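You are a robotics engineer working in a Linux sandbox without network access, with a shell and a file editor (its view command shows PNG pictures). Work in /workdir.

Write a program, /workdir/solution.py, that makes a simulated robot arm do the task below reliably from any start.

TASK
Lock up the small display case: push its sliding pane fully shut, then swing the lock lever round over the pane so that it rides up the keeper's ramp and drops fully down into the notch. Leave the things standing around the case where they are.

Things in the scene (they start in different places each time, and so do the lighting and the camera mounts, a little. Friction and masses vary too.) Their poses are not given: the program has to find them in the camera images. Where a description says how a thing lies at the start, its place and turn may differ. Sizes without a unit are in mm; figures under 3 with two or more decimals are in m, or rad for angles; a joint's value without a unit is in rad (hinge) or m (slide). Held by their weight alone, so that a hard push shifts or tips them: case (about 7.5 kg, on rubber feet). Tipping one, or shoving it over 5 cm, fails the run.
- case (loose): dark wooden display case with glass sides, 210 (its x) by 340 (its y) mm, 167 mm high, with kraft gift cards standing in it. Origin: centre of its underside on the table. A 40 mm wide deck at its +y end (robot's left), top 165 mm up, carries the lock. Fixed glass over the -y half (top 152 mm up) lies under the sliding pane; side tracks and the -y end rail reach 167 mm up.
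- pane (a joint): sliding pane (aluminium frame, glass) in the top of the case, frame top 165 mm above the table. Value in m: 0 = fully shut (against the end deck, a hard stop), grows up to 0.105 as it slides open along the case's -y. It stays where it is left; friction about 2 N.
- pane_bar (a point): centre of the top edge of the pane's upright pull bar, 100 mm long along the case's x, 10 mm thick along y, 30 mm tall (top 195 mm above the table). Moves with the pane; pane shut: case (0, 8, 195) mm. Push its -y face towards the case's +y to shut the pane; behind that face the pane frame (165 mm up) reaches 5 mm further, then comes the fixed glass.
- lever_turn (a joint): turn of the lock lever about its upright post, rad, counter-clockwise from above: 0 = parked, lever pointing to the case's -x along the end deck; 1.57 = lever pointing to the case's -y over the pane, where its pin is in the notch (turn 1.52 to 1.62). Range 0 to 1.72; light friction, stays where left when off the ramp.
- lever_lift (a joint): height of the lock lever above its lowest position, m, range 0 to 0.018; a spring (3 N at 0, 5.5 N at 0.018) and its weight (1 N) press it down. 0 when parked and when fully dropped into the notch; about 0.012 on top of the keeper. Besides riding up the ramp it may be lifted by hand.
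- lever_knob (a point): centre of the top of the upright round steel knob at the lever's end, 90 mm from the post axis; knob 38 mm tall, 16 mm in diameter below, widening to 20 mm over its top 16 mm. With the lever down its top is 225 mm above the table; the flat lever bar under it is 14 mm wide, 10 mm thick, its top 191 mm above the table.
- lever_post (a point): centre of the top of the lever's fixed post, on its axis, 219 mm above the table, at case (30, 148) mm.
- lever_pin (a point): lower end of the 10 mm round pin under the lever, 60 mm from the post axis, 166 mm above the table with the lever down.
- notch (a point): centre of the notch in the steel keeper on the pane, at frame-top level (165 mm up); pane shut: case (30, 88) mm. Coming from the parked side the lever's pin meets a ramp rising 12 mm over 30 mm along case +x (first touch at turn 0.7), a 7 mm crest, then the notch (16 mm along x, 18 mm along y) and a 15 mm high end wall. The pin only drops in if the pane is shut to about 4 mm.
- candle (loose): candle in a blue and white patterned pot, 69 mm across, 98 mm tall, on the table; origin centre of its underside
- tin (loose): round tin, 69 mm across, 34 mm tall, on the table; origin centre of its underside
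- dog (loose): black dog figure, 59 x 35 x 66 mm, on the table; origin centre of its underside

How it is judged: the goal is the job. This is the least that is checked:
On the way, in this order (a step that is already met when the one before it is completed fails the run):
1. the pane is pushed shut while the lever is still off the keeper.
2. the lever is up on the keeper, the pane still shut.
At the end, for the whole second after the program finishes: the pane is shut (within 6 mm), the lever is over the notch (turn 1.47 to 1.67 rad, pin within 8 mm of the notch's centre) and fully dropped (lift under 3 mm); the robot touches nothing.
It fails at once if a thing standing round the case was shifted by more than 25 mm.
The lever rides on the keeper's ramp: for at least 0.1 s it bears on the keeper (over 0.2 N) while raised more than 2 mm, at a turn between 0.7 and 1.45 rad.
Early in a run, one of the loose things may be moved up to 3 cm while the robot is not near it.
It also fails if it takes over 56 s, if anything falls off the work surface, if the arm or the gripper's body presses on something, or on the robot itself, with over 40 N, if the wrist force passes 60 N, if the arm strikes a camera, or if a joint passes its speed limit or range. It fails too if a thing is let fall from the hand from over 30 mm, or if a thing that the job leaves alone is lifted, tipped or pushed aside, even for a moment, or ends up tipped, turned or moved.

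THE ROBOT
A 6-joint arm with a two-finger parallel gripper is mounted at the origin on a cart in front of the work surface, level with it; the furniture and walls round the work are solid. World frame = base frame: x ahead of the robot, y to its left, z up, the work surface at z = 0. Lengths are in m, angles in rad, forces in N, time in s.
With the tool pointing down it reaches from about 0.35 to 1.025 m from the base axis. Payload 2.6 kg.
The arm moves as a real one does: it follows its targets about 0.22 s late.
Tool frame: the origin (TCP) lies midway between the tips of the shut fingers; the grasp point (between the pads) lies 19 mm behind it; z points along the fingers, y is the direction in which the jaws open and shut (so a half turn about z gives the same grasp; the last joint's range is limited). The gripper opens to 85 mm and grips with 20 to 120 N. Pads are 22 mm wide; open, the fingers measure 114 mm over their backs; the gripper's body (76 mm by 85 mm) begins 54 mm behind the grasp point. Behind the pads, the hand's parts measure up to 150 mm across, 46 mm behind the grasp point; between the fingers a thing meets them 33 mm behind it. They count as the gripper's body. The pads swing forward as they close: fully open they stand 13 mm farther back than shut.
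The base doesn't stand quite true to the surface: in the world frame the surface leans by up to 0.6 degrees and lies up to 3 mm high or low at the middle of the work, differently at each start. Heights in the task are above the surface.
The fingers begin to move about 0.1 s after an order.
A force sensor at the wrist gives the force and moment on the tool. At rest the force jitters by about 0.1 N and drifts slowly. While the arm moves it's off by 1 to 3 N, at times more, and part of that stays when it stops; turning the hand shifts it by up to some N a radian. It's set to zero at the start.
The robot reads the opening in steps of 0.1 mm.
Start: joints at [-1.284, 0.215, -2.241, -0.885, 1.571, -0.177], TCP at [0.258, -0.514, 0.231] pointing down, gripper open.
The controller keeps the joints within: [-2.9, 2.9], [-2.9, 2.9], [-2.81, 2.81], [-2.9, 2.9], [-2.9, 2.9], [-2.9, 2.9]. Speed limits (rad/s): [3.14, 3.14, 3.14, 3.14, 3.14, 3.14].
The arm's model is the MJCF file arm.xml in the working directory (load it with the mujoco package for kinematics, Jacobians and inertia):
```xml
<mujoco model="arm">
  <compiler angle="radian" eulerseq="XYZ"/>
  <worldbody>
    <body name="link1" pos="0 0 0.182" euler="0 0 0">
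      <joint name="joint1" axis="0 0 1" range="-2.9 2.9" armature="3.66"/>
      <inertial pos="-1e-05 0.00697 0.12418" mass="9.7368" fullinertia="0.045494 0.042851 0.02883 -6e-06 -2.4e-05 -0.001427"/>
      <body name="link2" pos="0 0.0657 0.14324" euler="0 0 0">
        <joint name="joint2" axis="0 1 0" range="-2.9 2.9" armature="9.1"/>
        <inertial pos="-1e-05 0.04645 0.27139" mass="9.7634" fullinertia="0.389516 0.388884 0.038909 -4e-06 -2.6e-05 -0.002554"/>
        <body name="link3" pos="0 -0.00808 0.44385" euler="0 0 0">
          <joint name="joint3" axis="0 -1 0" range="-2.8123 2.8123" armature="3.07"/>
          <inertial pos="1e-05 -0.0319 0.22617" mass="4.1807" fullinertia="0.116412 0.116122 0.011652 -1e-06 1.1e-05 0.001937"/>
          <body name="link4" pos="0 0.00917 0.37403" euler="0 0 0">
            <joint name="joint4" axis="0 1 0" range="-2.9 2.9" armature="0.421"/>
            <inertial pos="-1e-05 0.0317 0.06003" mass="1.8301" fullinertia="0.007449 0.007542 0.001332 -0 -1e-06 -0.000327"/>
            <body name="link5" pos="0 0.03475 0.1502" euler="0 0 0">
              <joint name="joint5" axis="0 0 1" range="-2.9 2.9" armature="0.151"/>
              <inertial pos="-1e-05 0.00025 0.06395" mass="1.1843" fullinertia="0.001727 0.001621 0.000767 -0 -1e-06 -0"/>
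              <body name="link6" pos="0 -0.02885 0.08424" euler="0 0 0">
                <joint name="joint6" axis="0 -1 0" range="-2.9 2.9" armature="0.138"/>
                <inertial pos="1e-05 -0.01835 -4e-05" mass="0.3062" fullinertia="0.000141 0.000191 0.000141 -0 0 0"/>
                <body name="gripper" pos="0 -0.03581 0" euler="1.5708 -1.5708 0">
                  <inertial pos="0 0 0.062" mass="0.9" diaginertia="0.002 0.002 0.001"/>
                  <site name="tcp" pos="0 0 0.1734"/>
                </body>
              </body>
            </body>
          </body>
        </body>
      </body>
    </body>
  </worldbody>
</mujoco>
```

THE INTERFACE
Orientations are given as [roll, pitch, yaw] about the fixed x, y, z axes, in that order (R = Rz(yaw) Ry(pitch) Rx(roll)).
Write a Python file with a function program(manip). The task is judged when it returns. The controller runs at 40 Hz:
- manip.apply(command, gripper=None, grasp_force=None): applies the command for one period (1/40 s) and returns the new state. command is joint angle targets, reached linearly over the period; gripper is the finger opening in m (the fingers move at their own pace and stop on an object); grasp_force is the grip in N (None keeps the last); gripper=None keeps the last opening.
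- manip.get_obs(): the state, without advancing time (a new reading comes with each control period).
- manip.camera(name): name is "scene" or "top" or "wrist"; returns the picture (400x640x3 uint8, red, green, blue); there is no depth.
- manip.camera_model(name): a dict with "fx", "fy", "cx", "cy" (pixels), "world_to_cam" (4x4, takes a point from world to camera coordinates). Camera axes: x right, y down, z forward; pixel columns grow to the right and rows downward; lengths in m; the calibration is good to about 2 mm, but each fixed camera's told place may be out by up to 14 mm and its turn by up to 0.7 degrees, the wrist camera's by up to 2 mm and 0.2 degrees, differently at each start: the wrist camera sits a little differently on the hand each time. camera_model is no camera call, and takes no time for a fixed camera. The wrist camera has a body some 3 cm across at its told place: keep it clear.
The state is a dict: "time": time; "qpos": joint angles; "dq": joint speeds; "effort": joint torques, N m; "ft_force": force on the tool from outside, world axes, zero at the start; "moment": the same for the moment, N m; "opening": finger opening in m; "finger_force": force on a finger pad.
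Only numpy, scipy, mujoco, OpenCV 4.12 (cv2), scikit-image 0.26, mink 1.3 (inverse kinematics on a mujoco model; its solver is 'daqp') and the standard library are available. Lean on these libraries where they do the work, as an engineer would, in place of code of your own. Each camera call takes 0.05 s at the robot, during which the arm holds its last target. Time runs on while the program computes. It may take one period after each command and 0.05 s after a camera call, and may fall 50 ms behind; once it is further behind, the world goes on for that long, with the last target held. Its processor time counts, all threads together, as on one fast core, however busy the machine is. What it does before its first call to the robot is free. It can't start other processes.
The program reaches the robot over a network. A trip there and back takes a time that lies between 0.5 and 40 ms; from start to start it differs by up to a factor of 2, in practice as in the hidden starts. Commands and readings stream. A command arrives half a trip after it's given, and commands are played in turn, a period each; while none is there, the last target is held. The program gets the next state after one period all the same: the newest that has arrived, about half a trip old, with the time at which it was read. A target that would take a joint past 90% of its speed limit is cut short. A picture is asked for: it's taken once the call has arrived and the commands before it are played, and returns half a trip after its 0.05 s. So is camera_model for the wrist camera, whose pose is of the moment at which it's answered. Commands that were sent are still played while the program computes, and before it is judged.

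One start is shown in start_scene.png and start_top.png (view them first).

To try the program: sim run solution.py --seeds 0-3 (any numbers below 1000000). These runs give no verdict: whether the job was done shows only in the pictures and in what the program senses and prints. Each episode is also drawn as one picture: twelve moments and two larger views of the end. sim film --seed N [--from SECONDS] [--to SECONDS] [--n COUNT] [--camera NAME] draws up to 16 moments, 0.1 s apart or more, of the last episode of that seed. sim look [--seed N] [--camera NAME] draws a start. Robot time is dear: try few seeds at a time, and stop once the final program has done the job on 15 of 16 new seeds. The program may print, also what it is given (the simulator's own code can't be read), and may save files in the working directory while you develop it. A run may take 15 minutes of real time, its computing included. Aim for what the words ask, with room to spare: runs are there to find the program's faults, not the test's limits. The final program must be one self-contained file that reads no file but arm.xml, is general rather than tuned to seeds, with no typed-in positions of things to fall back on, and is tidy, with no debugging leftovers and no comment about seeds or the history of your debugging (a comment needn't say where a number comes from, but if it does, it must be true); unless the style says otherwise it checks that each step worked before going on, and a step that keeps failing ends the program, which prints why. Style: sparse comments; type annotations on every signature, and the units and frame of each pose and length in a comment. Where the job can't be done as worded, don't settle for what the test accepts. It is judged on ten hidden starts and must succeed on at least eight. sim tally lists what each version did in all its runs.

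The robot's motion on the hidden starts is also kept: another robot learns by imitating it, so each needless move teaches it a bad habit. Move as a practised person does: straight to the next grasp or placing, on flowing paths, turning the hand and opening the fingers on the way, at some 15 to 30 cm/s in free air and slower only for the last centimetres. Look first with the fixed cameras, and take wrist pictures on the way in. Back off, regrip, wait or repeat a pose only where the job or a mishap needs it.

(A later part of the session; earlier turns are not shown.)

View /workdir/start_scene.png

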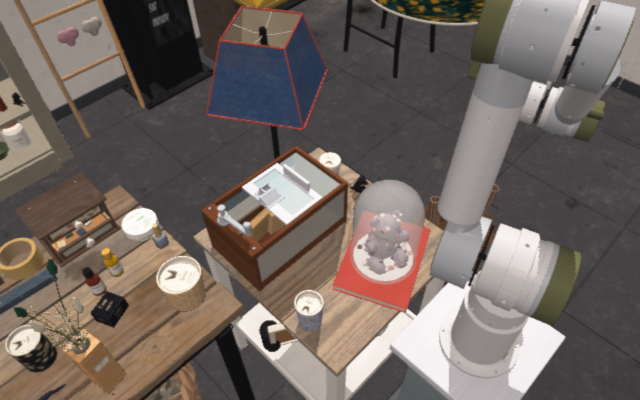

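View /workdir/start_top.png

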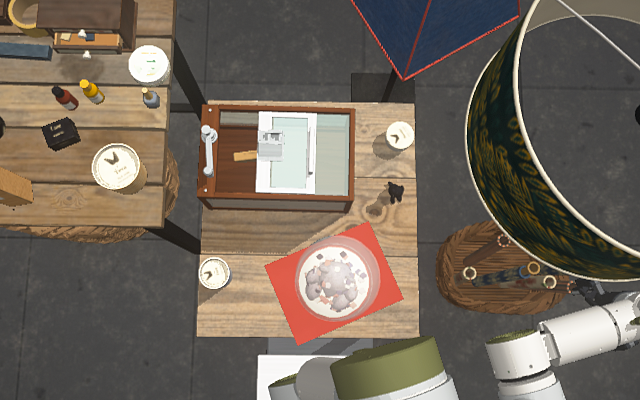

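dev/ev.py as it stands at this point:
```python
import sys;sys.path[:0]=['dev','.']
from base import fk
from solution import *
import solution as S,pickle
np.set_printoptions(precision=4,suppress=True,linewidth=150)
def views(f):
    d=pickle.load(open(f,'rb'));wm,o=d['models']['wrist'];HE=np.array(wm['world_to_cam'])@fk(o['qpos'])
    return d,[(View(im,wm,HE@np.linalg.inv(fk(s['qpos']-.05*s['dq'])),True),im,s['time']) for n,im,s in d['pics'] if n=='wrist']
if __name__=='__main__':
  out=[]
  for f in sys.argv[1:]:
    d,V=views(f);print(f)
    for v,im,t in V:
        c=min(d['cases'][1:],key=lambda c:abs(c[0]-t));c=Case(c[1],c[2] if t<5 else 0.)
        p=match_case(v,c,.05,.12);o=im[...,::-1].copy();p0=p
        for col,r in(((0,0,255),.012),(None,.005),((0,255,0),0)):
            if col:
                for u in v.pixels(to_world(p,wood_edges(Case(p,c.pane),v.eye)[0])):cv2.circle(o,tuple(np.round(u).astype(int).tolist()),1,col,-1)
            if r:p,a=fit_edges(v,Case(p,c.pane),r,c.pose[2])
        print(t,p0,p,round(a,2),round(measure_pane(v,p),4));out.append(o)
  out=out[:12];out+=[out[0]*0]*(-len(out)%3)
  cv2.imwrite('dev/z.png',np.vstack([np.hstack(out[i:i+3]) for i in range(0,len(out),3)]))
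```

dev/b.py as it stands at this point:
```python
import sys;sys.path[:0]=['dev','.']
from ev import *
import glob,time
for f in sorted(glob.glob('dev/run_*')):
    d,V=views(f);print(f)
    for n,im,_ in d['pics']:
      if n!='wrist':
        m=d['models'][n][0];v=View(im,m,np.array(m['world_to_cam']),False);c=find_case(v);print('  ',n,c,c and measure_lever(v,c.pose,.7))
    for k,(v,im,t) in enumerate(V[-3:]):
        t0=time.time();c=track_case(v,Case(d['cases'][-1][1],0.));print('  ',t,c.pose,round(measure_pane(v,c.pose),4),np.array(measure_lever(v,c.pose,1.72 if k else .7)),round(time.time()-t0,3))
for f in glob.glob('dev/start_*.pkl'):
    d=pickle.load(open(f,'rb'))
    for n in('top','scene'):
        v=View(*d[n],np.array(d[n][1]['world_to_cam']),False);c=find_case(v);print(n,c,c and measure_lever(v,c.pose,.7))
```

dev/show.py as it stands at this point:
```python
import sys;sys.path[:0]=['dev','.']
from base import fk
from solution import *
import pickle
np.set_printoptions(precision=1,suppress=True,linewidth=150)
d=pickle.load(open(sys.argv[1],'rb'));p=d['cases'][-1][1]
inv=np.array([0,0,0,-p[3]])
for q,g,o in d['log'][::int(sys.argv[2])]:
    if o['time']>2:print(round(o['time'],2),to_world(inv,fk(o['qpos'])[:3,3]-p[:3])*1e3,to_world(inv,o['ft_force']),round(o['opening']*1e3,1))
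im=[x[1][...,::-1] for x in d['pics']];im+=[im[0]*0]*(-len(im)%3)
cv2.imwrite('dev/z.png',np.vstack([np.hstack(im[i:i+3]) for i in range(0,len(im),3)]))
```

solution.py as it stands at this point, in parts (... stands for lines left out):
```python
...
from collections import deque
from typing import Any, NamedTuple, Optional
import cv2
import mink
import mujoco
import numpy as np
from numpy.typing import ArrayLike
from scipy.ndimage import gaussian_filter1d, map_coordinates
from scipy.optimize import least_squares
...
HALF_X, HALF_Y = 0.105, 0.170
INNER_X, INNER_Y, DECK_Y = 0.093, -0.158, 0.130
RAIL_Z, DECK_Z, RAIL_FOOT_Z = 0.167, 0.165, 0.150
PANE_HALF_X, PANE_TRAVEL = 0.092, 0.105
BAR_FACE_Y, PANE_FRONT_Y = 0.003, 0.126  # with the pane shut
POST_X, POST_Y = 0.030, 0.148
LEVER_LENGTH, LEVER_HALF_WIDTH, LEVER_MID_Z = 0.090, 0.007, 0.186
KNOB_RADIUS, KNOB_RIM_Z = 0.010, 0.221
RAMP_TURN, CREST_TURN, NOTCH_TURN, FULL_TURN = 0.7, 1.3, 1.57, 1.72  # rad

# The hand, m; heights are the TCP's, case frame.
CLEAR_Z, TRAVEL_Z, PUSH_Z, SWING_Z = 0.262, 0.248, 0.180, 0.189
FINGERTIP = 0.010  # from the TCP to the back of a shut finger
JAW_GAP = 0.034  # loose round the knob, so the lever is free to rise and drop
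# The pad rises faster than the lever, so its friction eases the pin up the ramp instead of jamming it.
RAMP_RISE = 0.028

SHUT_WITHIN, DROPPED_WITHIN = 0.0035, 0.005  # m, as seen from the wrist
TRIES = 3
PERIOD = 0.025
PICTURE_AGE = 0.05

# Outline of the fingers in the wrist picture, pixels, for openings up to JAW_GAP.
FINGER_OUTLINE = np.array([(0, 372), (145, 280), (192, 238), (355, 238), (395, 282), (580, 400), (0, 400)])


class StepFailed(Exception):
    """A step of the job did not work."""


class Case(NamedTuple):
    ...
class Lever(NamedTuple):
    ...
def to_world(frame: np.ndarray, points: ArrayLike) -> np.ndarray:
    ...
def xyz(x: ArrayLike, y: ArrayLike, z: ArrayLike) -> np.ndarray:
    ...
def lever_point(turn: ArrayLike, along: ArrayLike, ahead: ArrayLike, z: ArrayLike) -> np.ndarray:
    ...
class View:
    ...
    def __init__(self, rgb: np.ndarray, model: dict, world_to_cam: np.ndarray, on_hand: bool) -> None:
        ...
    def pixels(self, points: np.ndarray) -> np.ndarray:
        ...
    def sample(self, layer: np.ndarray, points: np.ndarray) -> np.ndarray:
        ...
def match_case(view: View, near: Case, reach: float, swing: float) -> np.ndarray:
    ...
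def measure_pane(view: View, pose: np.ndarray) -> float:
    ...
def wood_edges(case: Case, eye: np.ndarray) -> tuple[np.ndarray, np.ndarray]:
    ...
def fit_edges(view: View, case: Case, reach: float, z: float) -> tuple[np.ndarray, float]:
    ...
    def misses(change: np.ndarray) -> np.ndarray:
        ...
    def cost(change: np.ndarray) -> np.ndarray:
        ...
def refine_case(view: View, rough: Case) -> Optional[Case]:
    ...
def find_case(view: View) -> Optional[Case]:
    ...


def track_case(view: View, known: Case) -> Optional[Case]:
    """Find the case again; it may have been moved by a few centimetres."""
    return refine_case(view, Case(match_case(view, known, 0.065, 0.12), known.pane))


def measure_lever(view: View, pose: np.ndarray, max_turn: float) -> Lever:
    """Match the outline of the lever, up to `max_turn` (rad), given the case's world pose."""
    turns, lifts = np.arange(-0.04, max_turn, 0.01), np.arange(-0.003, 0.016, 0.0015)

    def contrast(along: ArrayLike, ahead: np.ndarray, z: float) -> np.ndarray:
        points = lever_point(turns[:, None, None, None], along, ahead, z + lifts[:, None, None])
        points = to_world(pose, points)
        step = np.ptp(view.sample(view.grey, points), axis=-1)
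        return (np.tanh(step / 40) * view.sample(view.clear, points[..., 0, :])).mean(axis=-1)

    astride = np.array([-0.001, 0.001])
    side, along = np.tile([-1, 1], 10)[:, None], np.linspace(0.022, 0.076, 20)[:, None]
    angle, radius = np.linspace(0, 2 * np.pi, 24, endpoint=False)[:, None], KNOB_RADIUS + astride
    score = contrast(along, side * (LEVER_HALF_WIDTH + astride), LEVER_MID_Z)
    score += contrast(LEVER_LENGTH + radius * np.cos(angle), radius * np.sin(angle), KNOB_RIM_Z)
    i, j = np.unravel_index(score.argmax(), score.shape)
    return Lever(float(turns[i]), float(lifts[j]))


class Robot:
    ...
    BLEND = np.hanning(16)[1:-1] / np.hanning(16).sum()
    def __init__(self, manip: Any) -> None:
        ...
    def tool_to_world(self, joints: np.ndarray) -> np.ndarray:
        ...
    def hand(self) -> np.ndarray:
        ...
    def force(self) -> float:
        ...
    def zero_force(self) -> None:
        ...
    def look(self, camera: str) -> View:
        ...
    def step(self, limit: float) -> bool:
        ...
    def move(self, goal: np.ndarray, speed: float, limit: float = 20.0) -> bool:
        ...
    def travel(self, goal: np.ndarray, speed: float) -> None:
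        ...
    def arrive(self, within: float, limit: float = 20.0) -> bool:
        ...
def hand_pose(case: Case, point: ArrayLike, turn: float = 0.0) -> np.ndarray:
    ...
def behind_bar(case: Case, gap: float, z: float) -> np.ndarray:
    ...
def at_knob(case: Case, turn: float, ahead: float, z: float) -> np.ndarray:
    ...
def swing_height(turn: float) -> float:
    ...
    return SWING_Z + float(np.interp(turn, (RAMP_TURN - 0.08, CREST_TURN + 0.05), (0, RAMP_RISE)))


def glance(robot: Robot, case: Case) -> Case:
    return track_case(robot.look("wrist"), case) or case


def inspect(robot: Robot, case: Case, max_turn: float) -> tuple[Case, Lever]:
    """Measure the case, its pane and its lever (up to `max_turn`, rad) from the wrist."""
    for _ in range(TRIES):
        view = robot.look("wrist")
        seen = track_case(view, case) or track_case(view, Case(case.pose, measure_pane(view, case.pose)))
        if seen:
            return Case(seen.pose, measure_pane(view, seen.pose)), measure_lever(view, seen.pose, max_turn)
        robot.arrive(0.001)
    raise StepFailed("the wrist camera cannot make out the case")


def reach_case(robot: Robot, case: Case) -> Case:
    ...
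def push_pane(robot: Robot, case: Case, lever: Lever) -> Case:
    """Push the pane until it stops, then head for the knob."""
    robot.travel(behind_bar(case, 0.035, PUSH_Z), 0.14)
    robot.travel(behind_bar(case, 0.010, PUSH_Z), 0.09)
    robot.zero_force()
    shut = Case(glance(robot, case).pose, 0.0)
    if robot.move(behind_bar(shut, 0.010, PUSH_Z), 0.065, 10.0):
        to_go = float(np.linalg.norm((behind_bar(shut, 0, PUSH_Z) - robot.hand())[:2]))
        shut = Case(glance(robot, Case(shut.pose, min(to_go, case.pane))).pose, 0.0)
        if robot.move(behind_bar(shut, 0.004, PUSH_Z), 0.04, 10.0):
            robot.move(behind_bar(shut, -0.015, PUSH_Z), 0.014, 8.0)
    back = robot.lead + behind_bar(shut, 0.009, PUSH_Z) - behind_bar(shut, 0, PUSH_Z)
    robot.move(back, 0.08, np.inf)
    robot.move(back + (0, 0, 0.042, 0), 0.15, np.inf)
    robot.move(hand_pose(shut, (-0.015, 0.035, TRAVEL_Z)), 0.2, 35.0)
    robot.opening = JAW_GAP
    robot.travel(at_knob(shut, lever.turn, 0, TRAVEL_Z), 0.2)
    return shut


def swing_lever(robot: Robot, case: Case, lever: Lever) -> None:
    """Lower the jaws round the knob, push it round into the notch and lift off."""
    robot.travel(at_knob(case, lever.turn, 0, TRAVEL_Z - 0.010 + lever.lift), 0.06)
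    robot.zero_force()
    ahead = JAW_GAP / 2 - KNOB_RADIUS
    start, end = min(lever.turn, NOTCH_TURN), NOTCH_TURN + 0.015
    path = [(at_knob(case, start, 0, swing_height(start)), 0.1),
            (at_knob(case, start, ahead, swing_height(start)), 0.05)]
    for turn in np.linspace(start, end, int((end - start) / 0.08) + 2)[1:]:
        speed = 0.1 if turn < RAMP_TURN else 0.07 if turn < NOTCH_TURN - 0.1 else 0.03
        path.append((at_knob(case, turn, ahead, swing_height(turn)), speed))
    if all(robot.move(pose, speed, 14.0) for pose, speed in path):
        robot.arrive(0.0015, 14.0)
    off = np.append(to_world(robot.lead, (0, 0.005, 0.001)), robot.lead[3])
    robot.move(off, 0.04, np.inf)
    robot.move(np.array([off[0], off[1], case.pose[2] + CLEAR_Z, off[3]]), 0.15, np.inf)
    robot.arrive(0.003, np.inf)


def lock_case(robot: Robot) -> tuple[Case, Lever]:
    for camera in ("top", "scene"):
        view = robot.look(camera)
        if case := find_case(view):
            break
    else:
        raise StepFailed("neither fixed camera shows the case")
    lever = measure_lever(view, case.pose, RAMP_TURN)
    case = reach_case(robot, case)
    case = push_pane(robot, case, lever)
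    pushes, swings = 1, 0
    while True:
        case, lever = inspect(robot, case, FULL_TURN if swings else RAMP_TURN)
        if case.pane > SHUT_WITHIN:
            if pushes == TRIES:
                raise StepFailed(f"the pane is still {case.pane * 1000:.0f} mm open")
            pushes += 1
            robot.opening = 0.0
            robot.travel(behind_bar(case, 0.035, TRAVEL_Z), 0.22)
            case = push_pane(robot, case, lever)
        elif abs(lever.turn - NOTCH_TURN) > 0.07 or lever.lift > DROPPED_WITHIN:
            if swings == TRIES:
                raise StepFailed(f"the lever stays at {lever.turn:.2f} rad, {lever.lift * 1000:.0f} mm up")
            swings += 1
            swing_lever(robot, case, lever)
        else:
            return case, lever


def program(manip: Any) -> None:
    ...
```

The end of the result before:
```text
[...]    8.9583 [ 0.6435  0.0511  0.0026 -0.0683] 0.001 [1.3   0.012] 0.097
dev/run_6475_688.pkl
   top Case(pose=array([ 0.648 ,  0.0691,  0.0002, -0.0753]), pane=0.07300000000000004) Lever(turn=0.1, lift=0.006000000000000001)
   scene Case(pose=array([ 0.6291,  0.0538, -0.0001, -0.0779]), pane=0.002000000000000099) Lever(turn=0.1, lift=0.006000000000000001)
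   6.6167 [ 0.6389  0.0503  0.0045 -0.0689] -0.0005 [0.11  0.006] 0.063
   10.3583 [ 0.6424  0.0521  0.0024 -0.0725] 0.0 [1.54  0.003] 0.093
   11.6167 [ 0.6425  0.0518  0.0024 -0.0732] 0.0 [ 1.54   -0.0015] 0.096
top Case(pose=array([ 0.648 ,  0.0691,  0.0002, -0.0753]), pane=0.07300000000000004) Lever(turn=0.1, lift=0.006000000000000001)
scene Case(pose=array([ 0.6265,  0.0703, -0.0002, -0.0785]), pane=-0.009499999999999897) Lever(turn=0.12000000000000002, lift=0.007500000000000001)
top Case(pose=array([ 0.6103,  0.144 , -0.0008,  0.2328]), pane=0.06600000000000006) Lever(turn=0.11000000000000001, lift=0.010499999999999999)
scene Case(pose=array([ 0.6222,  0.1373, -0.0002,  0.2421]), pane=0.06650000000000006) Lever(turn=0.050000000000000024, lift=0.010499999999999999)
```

```bash
cd /workdir; python - <<'E'
s=open('solution.py').read()
def r(a,b,n=1):
    global s
    assert s.count(a)==n,(a,s.count(a))
    s=s.replace(a,b)
r('''def measure_lever(view: View, pose: np.ndarray, max_turn: float) -> Lever:
    """Match the outline of the lever, up to `max_turn` (rad), given the case's world pose."""
    turns, lifts = np.arange(-0.04, max_turn, 0.01), np.arange(-0.003, 0.016, 0.0015)
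''','''def measure_lever(view: View, pose: np.ndarray, near: float) -> Lever:
    """Match the outline of the lever `near` a turn (rad), given the case's world pose."""
    turns = np.arange(max(near - 0.3, -0.04), near + 0.3, 0.01)
    lifts = np.arange(-0.003, 0.016, 0.0015) if turns[-1] > RAMP_TURN else np.zeros(1)
''')
r("""        step = np.ptp(view.sample(view.grey, points), axis=-1)
        return (np.tanh(step / 40) * view.sample(view.clear, points[..., 0, :])).mean(axis=-1)
""","""        shade, colour = (np.ptp(view.sample(layer, points), axis=-1) for layer in (view.grey, view.wood))
        return ((np.tanh(shade / 40) + colour) * view.sample(view.clear, points).min(axis=-1)).mean(axis=-1)
""")
r("NOTCH_TURN, FULL_TURN = 0.7, 1.3, 1.57, 1.72","NOTCH_TURN = 0.7, 1.3, 1.57")
r("case: Case, max_turn: float)","case: Case, turn: float)")
r("(up to `max_turn`, rad)","(expected near `turn`, rad)")
r("seen.pose, max_turn)","seen.pose, turn)")
r('''    for camera in ("top", "scene"):
        view = robot.look(camera)
        if case := find_case(view):
            break
    else:
        raise StepFailed("neither fixed camera shows the case")
    lever = measure_lever(view, case.pose, RAMP_TURN)
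''','''    for _ in range(TRIES):
        view = robot.look("top")
        if case := find_case(view):
            break
    else:
        raise StepFailed("the top camera cannot make out the case")
    lever = measure_lever(view, case.pose, RAMP_TURN / 3)
''')
r("FULL_TURN if swings else RAMP_TURN","lever.turn")
r("            swing_lever(robot, case, lever)\n","            swing_lever(robot, case, lever)\n            lever = lever._replace(turn=robot.lead[3] - case.pose[3])\n")
r("JAW_GAP = 0.034","JAW_GAP = 0.040")
r("(192, 238), (355, 238), (395, 282), (580, 400)","(188, 238), (360, 238), (400, 282), (585, 400)")
r("(0, 372), (145, 280)","(0, 368), (140, 280)")
open('solution.py','w').write(s)
E
cat > dev/b.py <<'E'
import sys;sys.path[:0]=['dev','.']
from ev import *
import glob,time
out=[]
for f in sorted(glob.glob('dev/run_*')):
    d,V=views(f);print(f)
    n,im,_=d['pics'][0]
    m=d['models'][n][0];v=View(im,m,np.array(m['world_to_cam']),False);c=find_case(v);print('  ',n,c,c and measure_lever(v,c.pose,.23))
    for k,(v,im,t) in enumerate(V[-3:]):
        t0=time.time();c=track_case(v,Case(d['cases'][-1][1],0.));L=measure_lever(v,c.pose,1.45 if k else .1);print('  ',t,c.pose,round(measure_pane(v,c.pose),4),np.array(L),round(time.time()-t0,3))
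        o=im[...,::-1].copy();a=np.arange(20)*.314
        for P in(lever_point(L.turn,.09+.01*np.cos(a),.01*np.sin(a),.221+L.lift),lever_point(L.turn,.01*np.cos(a),.01*np.sin(a),.219),lever_point(L.turn,np.linspace(.022,.076,20),.007*np.tile([-1,1],10),.186+L.lift)):
            for u in v.pixels(to_world(c.pose,P)):cv2.circle(o,tuple(np.round(u).astype(int).tolist()),1,(0,255,0),-1)
        out.append(o)
cv2.imwrite('dev/z.png',np.vstack([np.hstack(out[i:i+3]) for i in range(0,len(out),3)]))
E
python dev/b.py
```

View /workdir/dev/z.png

```text
dev/run_6100_1433.pkl
   top Case(pose=array([ 0.6103,  0.144 , -0.0008,  0.2329]), pane=0.06600000000000006) Lever(turn=0.09000000000000002, lift=0.0)
   6.4917 [0.642  0.1147 0.0005 0.2318] -0.001 [0.02 0.  ] 0.045
   10.3083 [ 0.6438  0.1146 -0.002   0.2243] 0.0 [1.57  0.003] 0.081
   11.525 [ 0.6439  0.1146 -0.0022  0.2253] 0.0 [1.57   0.0015] 0.083
dev/run_6249_1005.pkl
   top Case(pose=array([ 0.6251,  0.1007,  0.0005, -0.0248]), pane=0.08200000000000005) Lever(turn=0.12000000000000002, lift=0.0)
   6.9667 [ 0.6238  0.1038  0.0017 -0.0262] -0.0015 [0.08 0.  ] 0.044
   10.7333 [ 0.6276  0.1059 -0.0011 -0.0287] 0.0 [1.53   0.0045] 0.083
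   12.05 [ 0.6278  0.1056 -0.001  -0.0282] 0.0 [1.53 0.  ] 0.079
dev/run_6474_688.pkl
   top Case(pose=array([ 0.648 ,  0.0691,  0.0002, -0.0753]), pane=0.07300000000000004) Lever(turn=0.1, lift=0.0)
   6.1333 [ 0.6382  0.0518  0.0044 -0.0678] -0.0005 [0.06 0.  ] 0.044
   8.8167 [ 0.6418  0.0528  0.0028 -0.0768] 0.0 [1.21  0.009] 0.08
   8.9583 [ 0.6435  0.0511  0.0026 -0.0683] 0.001 [1.3   0.012] 0.08
dev/run_6475_688.pkl
   top Case(pose=array([ 0.648 ,  0.0691,  0.0002, -0.0753]), pane=0.07300000000000004) Lever(turn=0.1, lift=0.0)
   6.6167 [ 0.6389  0.0503  0.0045 -0.0688] -0.0005 [0.06 0.  ] 0.042
   10.3583 [ 0.6425  0.0521  0.0024 -0.0723] 0.0 [1.54  0.003] 0.079
   11.6167 [ 0.6424  0.0518  0.0023 -0.0734] 0.0 [ 1.54   -0.0015] 0.08
```

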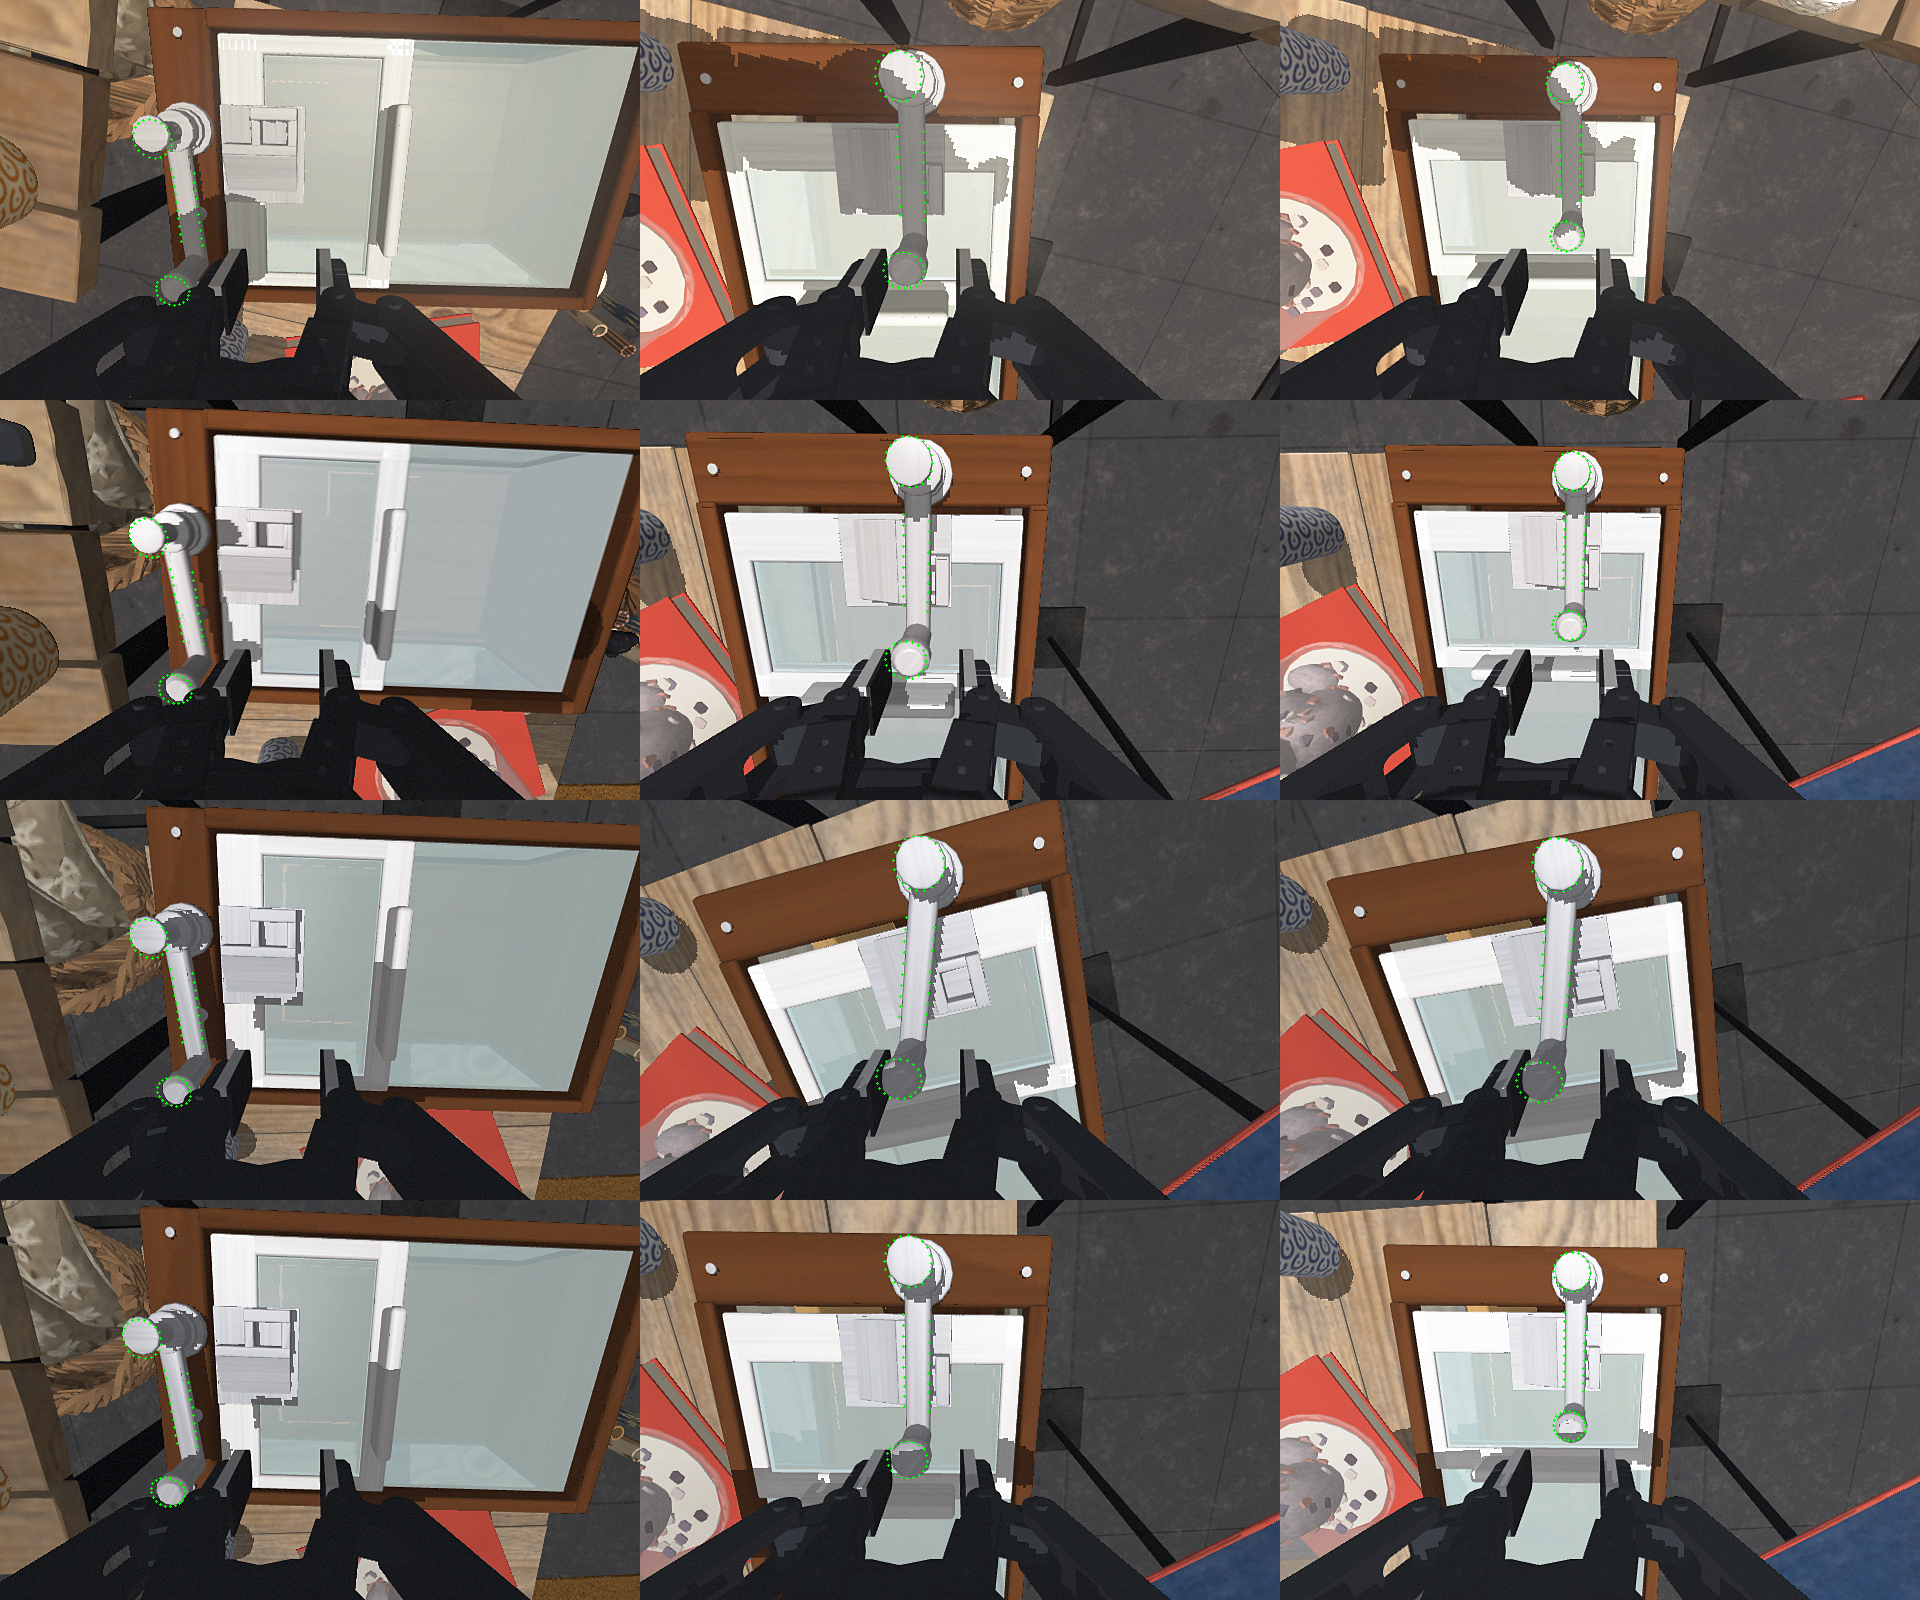

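```bash
cd /workdir; sed -i 's/NOTCH_TURN + 0.015/NOTCH_TURN + 0.03/; s/0.0035, 0.005  #/0.0035, 0.006  #/' solution.py; cat solution.py dev/tail.py > dev/rec.py; sim run dev/rec.py --seeds 3-8 | grep -v measure_pane | sed 's/Case(pose=array//'
```

```text
seed 3: ran (12.27 s, 0.16 s of it while the program computed)
  peaks (forces smoothed over 0.04 s; joint_speed as a share of its limit): {'wrist_N': 11.31, 'joint_speed': 0.35}
  printed:
    0.18 find_case ([0.6102, 0.0931, 0.    , 0.0845]), pane=0.08000000000000004)
    0.18 measure_lever Lever(turn=0.23000000000000007, lift=0.0)
    2.42 track_case ([0.6311, 0.0939, 0.    , 0.0766]), pane=0.08000000000000004)
    3.24 track_case ([ 0.6295,  0.0941, -0.0003,  0.08  ]), pane=0.08000000000000004)
    4.53 track_case ([ 0.6293,  0.093 , -0.0009,  0.0813]), pane=0.03539415561776492)
    6.65 track_case ([0.6281, 0.0927, 0.0008, 0.0788]), pane=0.0)
    6.65 measure_lever Lever(turn=0.20000000000000004, lift=0.0)
    10.91 track_case ([ 0.6308,  0.0944, -0.0014,  0.0744]), pane=-0.0009999999999998899)
    10.91 measure_lever Lever(turn=1.5800000000000003, lift=-0.0015)
    Locked: pane 0.0 mm open, lever at 1.58 rad and -1.5 mm up.
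    dev/run_6102_931.pkl
seed 4: ran (12.7 s, 0.14 s of it while the program computed)
  peaks (forces smoothed over 0.04 s; joint_speed as a share of its limit): {'wrist_N': 11.11, 'joint_speed': 0.36}
  printed:
    0.15 find_case ([ 0.6281,  0.1201, -0.0009, -0.0046]), pane=0.09850000000000002)
    0.15 measure_lever Lever(turn=0.1, lift=0.0)
    2.42 track_case ([ 0.6411,  0.1184,  0.0005, -0.001 ]), pane=0.09850000000000002)
    3.21 track_case ([0.6571, 0.1084, 0.0003, 0.0086]), pane=0.09850000000000002)
    4.64 track_case ([ 0.658 ,  0.1054, -0.0002,  0.0011]), pane=0.03465165872033791)
    6.83 track_case ([ 0.6569,  0.1057,  0.0019, -0.0012]), pane=0.0)
    6.83 measure_lever Lever(turn=6.938893903907228e-18, lift=0.0)
    11.34 track_case ([ 0.6592,  0.1081, -0.0004, -0.0069]), pane=-0.0014999999999998903)
    11.34 measure_lever Lever(turn=1.5600000000000003, lift=0.0)
    Locked: pane 0.0 mm open, lever at 1.56 rad and 0.0 mm up.
    dev/run_6281_1201.pkl
seed 5: ran (12.77 s, 0.15 s of it while the program computed)
  peaks (forces smoothed over 0.04 s; joint_speed as a share of its limit): {'wrist_N': 11.47, 'joint_speed': 0.36}
  printed:
    0.17 find_case ([ 0.621 ,  0.0798, -0.0007, -0.1273]), pane=0.07200000000000004)
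    0.17 measure_lever Lever(turn=0.2700000000000001, lift=0.0)
    2.38 track_case ([ 0.6261,  0.0784, -0.0014, -0.1321]), pane=0.07200000000000004)
    3.17 track_case ([ 0.6248,  0.0797, -0.0018, -0.1253]), pane=0.07200000000000004)
    4.37 track_case ([ 0.5982,  0.0901, -0.002 , -0.1244]), pane=0.03543237707839862)
    7.1 track_case ([ 0.5976,  0.0889, -0.0002, -0.1299]), pane=0.0)
    7.1 measure_lever Lever(turn=0.1900000000000001, lift=0.0)
    11.42 track_case ([ 0.5993,  0.0935, -0.0022, -0.13  ]), pane=-0.0004999999999998894)
    11.42 measure_lever Lever(turn=1.6000000000000003, lift=-0.003)
    Locked: pane 0.5 mm open, lever at 1.60 rad and -3.0 mm up.
    dev/run_6210_797.pkl
seed 6: ran (11.88 s, 0.09 s of it while the program computed)
  peaks (forces smoothed over 0.04 s; joint_speed as a share of its limit): {'wrist_N': 10.84, 'joint_speed': 0.35}
  printed:
    0.17 find_case ([ 0.6333,  0.0653, -0.    , -0.0432]), pane=0.05250000000000006)
    0.17 measure_lever Lever(turn=0.2800000000000001, lift=0.0)
    2.41 track_case ([ 0.6328,  0.0673,  0.0006, -0.0542]), pane=0.05250000000000006)
    3.2 track_case ([ 0.6548,  0.0635,  0.0004, -0.0433]), pane=0.05250000000000006)
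    4.12 track_case ([ 0.655 ,  0.0606, -0.0003, -0.0467]), pane=0.03459799027208502)
    6.33 track_case ([ 0.6547,  0.0636,  0.0026, -0.0519]), pane=0.0)
    6.33 measure_lever Lever(turn=0.2400000000000001, lift=0.0)
    10.57 track_case ([ 0.6567,  0.0645,  0.0014, -0.0584]), pane=-0.0009999999999998899)
    10.57 measure_lever Lever(turn=1.5900000000000003, lift=0.003)
    Locked: pane 0.0 mm open, lever at 1.59 rad and 3.0 mm up.
    dev/run_6332_653.pkl
seed 7: ran (12.11 s, 0.17 s of it while the program computed)
  peaks (forces smoothed over 0.04 s; joint_speed as a share of its limit): {'wrist_N': 14.24, 'joint_speed': 0.36}
  printed:
    0.2 find_case ([ 0.6142,  0.1021,  0.0001, -0.1522]), pane=0.08900000000000002)
    0.2 measure_lever Lever(turn=0.21000000000000005, lift=0.0)
    2.38 track_case ([ 0.6094,  0.1008,  0.0004, -0.156 ]), pane=0.08900000000000002)
    3.17 track_case ([ 0.5963,  0.0942, -0.0001, -0.1657]), pane=0.08900000000000002)
    4.48 track_case ([ 0.5953,  0.0916, -0.0005, -0.1564]), pane=0.03475898476339289)
    6.5 track_case ([ 0.5939,  0.0939,  0.0039, -0.1544]), pane=0.0)
    6.5 measure_lever Lever(turn=0.17000000000000004, lift=0.0)
    10.76 track_case ([ 0.5967,  0.0922,  0.0018, -0.1615]), pane=-0.0009999999999998899)
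    10.76 measure_lever Lever(turn=1.5700000000000003, lift=-0.003)
    Locked: pane 0.0 mm open, lever at 1.57 rad and -3.0 mm up.
    dev/run_6142_1021.pkl
seed 8: ran (12.37 s, 0.1 s of it while the program computed)
  peaks (forces smoothed over 0.04 s; joint_speed as a share of its limit): {'wrist_N': 10.98, 'joint_speed': 0.35}
  printed:
    0.17 find_case ([0.615 , 0.1214, 0.0001, 0.1636]), pane=0.07650000000000004)
    0.17 measure_lever Lever(turn=0.20000000000000004, lift=0.0)
    2.51 track_case ([0.63  , 0.1318, 0.0002, 0.1576]), pane=0.07650000000000004)
    3.34 track_case ([ 0.6274,  0.1309, -0.0001,  0.1686]), pane=0.07650000000000004)
    4.58 track_case ([ 0.6276,  0.1294, -0.0005,  0.167 ]), pane=0.035070914144451994)
    6.72 track_case ([0.6264, 0.1288, 0.0012, 0.1656]), pane=0.0)
    6.72 measure_lever Lever(turn=0.15000000000000002, lift=0.0)
    11.07 track_case ([ 0.6288,  0.1308, -0.0013,  0.1586]), pane=-0.0019999999999998908)
    11.07 measure_lever Lever(turn=1.5500000000000003, lift=-0.0015)
    Locked: pane 0.0 mm open, lever at 1.55 rad and -1.5 mm up.
    dev/run_6149_1213.pkl
seed 3 drawn, picture: /workdir/pics/film_13_3.png
seed 4 drawn, picture: /workdir/pics/film_13_4.png
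seed 5 drawn, picture: /workdir/pics/film_13_5.png
seed 6 drawn, picture: /workdir/pics/film_13_6.png
seed 7 drawn, picture: /workdir/pics/film_13_7.png
seed 8 drawn, picture: /workdir/pics/film_13_8.png
6 run
```

```bash
cd /workdir; cp $(sim film --seed 5 --from 3.1 --to 4.2 --n 12 --camera wrist | grep -o '/workdir.*png') dev/f1.png; python dev/show.py dev/run_6210_797.pkl 3 | awk '$1>2.8'
```

View /workdir/dev/f1.png

View /workdir/pics/film_13_6.png

```text
2.81 [  22.4 -168.2  218.6] [-0.5 -0.5  0.2] 0.0
2.88 [  25.1 -159.9  213.7] [-0.4 -1.2  0.1] 0.0
2.96 [  27.6 -152.2  207.9] [ 0.6 -0.7  0.2] 0.0
3.03 [  28.8 -144.6  201. ] [ 0.4 -1.4  0.6] 0.0
3.11 [  28.3 -136.9  193. ] [-0.7 -1.2 -0.1] 0.0
3.25 [  28.1 -123.6  183.9] [-0.8 -0.1  0.1] 0.0
3.33 [  28.5 -118.9  182.5] [-0.5 -1.4  0.4] 0.0
3.4 [  28.3 -113.7  181.8] [-0.4 -1.3 -0.3] 0.0
3.48 [  27.8 -107.9  181. ] [-0.6 -1.1 -0.5] 0.0
3.55 [  27.  -102.2  180.3] [-0.1 -1.6 -0.1] 0.0
3.62 [ 26.2 -96.8 179.5] [-0.9 -1.2 -0.3] 0.0
3.7 [ 26.3 -91.6 179.5] [-0.3 -0.6 -0.2] 0.0
3.77 [ 26.8 -87.4 179.8] [-2.1 -3.6 -0.2] -0.0
3.85 [ 27.7 -81.7 180.5] [-0.5 -0.6 -0.3] -0.0
3.92 [ 28.3 -77.2 181.3] [-1.3 -5.2 -0.1] -0.0
4.0 [ 28.4 -72.6 181.3] [-1.8 -3.2  0.4] -0.0
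4.08 [ 28.4 -67.5 181.3] [-2.1 -2.9  0.9] -0.0
4.15 [ 28.4 -62.7 181.3] [-2.3 -3.6  1.2] -0.0
4.22 [ 28.4 -57.7 181.3] [-1.7 -3.3  1.7] -0.0
4.3 [ 28.3 -52.8 181.3] [-1.9 -3.4  2.6] -0.0
4.44 [ 28.2 -43.8 181.3] [ 0.4 -2.2  2.1] -0.0
4.52 [ 28.1 -40.6 181.1] [ 0.5 -3.4  2.1] -0.0
4.59 [ 27.8 -37.1 180.9] [ 1.9 -3.8  1.5] -0.0
4.67 [ 27.1 -33.4 180.7] [ 1.9 -2.6  0.8] -0.0
4.74 [ 26.2 -30.1 180.5] [ 1.7 -2.4  0.2] -0.0
4.82 [ 25.6 -27.6 180.5] [ 1.6 -2.7 -0.3] -0.0
4.89 [ 23.3 -25.9 179.3] [ 1.1 -2.8  1.1] -0.0
4.97 [ 18.6 -24.4 176.5] [ 0.8 -2.4 -0.3] -0.0
5.04 [ 15.8 -23.  176.9] [ 1.8 -2.2 -1.3] -0.0
5.12 [ 13.5 -21.6 178. ] [ 1.4 -2.6 -0.8] -0.0
5.19 [ 11.1 -20.3 178.9] [ 1.5 -2.8 -0.5] -0.0
5.27 [  8.7 -19.  179.6] [ 1.6 -2.8 -0.4] -0.0
5.34 [  6.1 -17.7 180. ] [ 1.7 -2.9 -0.9] -0.0
5.42 [  3.8 -16.3 180.2] [ 1.9 -2.8 -0.3] -0.0
5.49 [  1.9 -15.1 180.3] [ 1.6 -3.3 -0.5] -0.0
5.57 [  0.8 -14.  180.3] [ 1.8 -3.5 -0.2] -0.0
5.64 [  0.2 -12.9 180.4] [ 1.4 -3.2 -0.1] -0.0
5.72 [ -0.1 -11.9 180.4] [ 1.7 -3.   0.2] -0.0
5.79 [ -0.3 -11.3 180.4] [ 2.9 -5.7 -0.8] -0.0
5.87 [ -0.3 -11.2 180.4] [ 3.8 -8.5 -0.6] -0.0
5.94 [ -0.4 -11.1 180.4] [  4.2 -10.9  -0.9] -0.0
6.02 [ -0.4 -11.1 180.4] [  4.2 -10.7  -0.9] -0.0
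6.09 [ -0.4 -11.1 180.4] [  4.8 -11.2  -1.5] -0.0
6.17 [ -0.4 -11.2 180.5] [ 5.3 -8.4 -3.4] -0.0
6.24 [ -0.9 -11.4 181.3] [-0.4 -2.5 -2.8] -0.0
6.32 [ -0.9 -12.4 185.2] [-0.4 -0.1 -0.1] -0.0
6.39 [ -3.4 -15.  189.4] [-1.1 -0.8 -1.4] 0.0
6.47 [ -4.1 -16.1 197.5] [-0.1 -1.9 -1.2] 0.0
6.54 [ -3.4 -15.6 208.1] [ 0.1 -1.2 -0.4] 0.0
6.62 [ -4.  -12.8 217.2] [ 0.3 -1.9 -0.4] 0.0
6.69 [ -6.4  -5.1 225.3] [-0.6 -0.9  0.5] 3.5
6.77 [ -9.5   5.  232.3] [-1.2 -2.1 -0.1] 14.6
6.84 [-12.9  17.1 238.6] [ 0.1 -1.4 -0.6] 25.7
6.92 [-17.   30.1 243.3] [-0.  -1.1 -0. ] 37.0
6.99 [-22.3  43.4 245.7] [-0.  -0.4 -0.2] 40.0
7.12 [-33.   67.  247.3] [-0.7 -1.6  0.5] 40.0
7.2 [-38.5  78.8 247.8] [-1.6  0.3  0.4] 40.0
7.28 [-42.9  87.8 247.7] [ 0.2 -2.4  0.8] 40.0
7.35 [-48.1  98.2 247.6] [-0.6 -0.7 -0.2] 40.0
7.42 [-52.4 107.8 248.2] [-0.4 -1.3  0.6] 40.0
7.5 [-55.9 115.4 247.9] [-0.  -0.7  0.7] 40.0
7.58 [-56.8 120.4 245.5] [-0.7 -0.9 -0.2] 40.0
7.65 [-55.9 124.  242.1] [ 0.  -0.6  0.8] 40.0
7.72 [-56.3 125.4 235.7] [ 0. -1. -0.] 40.0
7.8 [-57.8 125.6 227. ] [-0.5 -1.   0.2] 40.0
7.88 [-58.4 125.8 219.2] [-0.3 -1.4  0.2] 40.0
7.95 [-58.6 125.9 211.7] [-0.3 -0.6 -0.2] 40.0
8.03 [-58.9 125.7 204.4] [ 0.1 -0.3  0.1] 40.0
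8.1 [-59.6 125.5 198.3] [-0.4 -0.7 -0.6] 40.0
8.18 [-60.1 125.  194.4] [-0.6 -0.8 -0.3] 40.0
8.25 [-59.4 122.4 192.7] [-0.4  0.  -0. ] 40.0
8.32 [-57.9 118.4 192.2] [-0.4 -0.4  0.3] 40.0
8.4 [-56.  113.5 191.8] [-0.8 -0.4 -0.3] 40.0
8.47 [-53.6 108.  191.5] [-0.6 -0.3  0.5] 40.0
8.55 [-50.5 102.1 191.5] [-0.3  0.1 -0.1] 40.0
8.62 [-47.4  96.2 191.4] [-0.  -0.   0.3] 40.0
8.7 [-44.8  90.3 190.9] [ 0.7 -1.2 -0.3] 40.0
8.78 [-40.9  85.2 191.7] [ 0.2 -0.7 -0.5] 40.0
8.85 [-36.7  80.8 193.1] [-0.5 -1.4 -0.4] 40.0
8.93 [-32.8  76.8 194.2] [-0.4 -0.9 -0. ] 40.0
9.0 [-28.8  73.6 195.7] [-1.1 -0.1 -1.3] 40.0
9.07 [-25.   70.7 197. ] [-1.5  0.7 -2. ] 40.0
9.15 [-20.7  67.7 199. ] [-1.9 -0.  -1.2] 40.0
9.22 [-16.2  65.1 201.2] [-2.3  0.1 -3. ] 40.0
9.3 [-11.4  62.8 203.8] [-2.5 -0.7 -2.2] 40.0
9.38 [ -6.4  60.8 206.8] [-2.8 -0.2 -2.6] 40.0
9.45 [ -1.4  59.2 209.2] [-2.9 -0.7 -2.8] 40.0
9.53 [  3.6  57.7 211.1] [-2.8 -1.2 -3. ] 40.0
9.6 [  8.7  56.6 213. ] [-2.6 -1.9 -2.1] 40.0
9.68 [ 14.   55.7 214.6] [-2.2 -1.3 -2.3] 40.0
9.75 [ 18.8  55.1 215.5] [-1.5 -2.2 -1.9] 40.0
9.82 [ 22.8  54.7 216. ] [-2.1 -1.8 -1.8] 40.0
9.9 [ 26.1  54.6 216.2] [-1.  -1.4 -1.1] 40.0
9.97 [ 29.5  54.5 217.1] [ 0.4 -1.8  0.2] 40.0
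10.05 [ 32.4  54.6 217.5] [ 0.3 -1.9  0.5] 40.0
10.12 [ 34.6  54.8 217.3] [ 0.1 -1.8  0. ] 40.0
10.2 [ 36.4  54.9 217.2] [-0.  -1.7  0.2] 40.0
10.28 [ 38.1  54.8 217.5] [ 0.1 -1.9 -0.8] 40.0
10.35 [ 39.4  54.5 218. ] [-0.1 -1.6 -0.1] 40.0
10.43 [ 40.3  54.2 218.4] [ 0.1 -1.4 -0.4] 40.0
10.5 [ 40.8  53.9 218.7] [ 0.1 -1.  -0.3] 40.0
10.57 [ 41.1  53.8 218.8] [ 0.1 -1.7 -0.5] 40.0
10.65 [ 41.2  53.6 218.9] [ 0.  -1.6 -0.4] 40.0
10.72 [ 41.2  53.6 218.9] [ 0.3 -1.8 -0.1] 40.0
10.8 [ 41.1  53.5 218.8] [ 0.5 -1.8  0.3] 40.0
10.88 [ 39.8  53.  218.4] [ 0.7 -2.2 -1.2] 40.0
10.95 [ 38.1  52.7 222.3] [ 1.  -1.6 -0.6] 40.0
11.03 [ 36.   52.4 229.4] [-0.1 -1.7 -0. ] 40.0
11.1 [ 35.8  52.3 239.1] [ 0.4 -1.8 -0.6] 40.0
11.18 [ 36.8  52.6 249.7] [ 0.6 -1.6  0.4] 40.0
11.25 [ 37.2  52.6 256.9] [ 0.5 -1.8  0.8] 40.0
11.32 [ 37.   52.6 260.6] [ 0.9 -2.   0.3] 40.0
```

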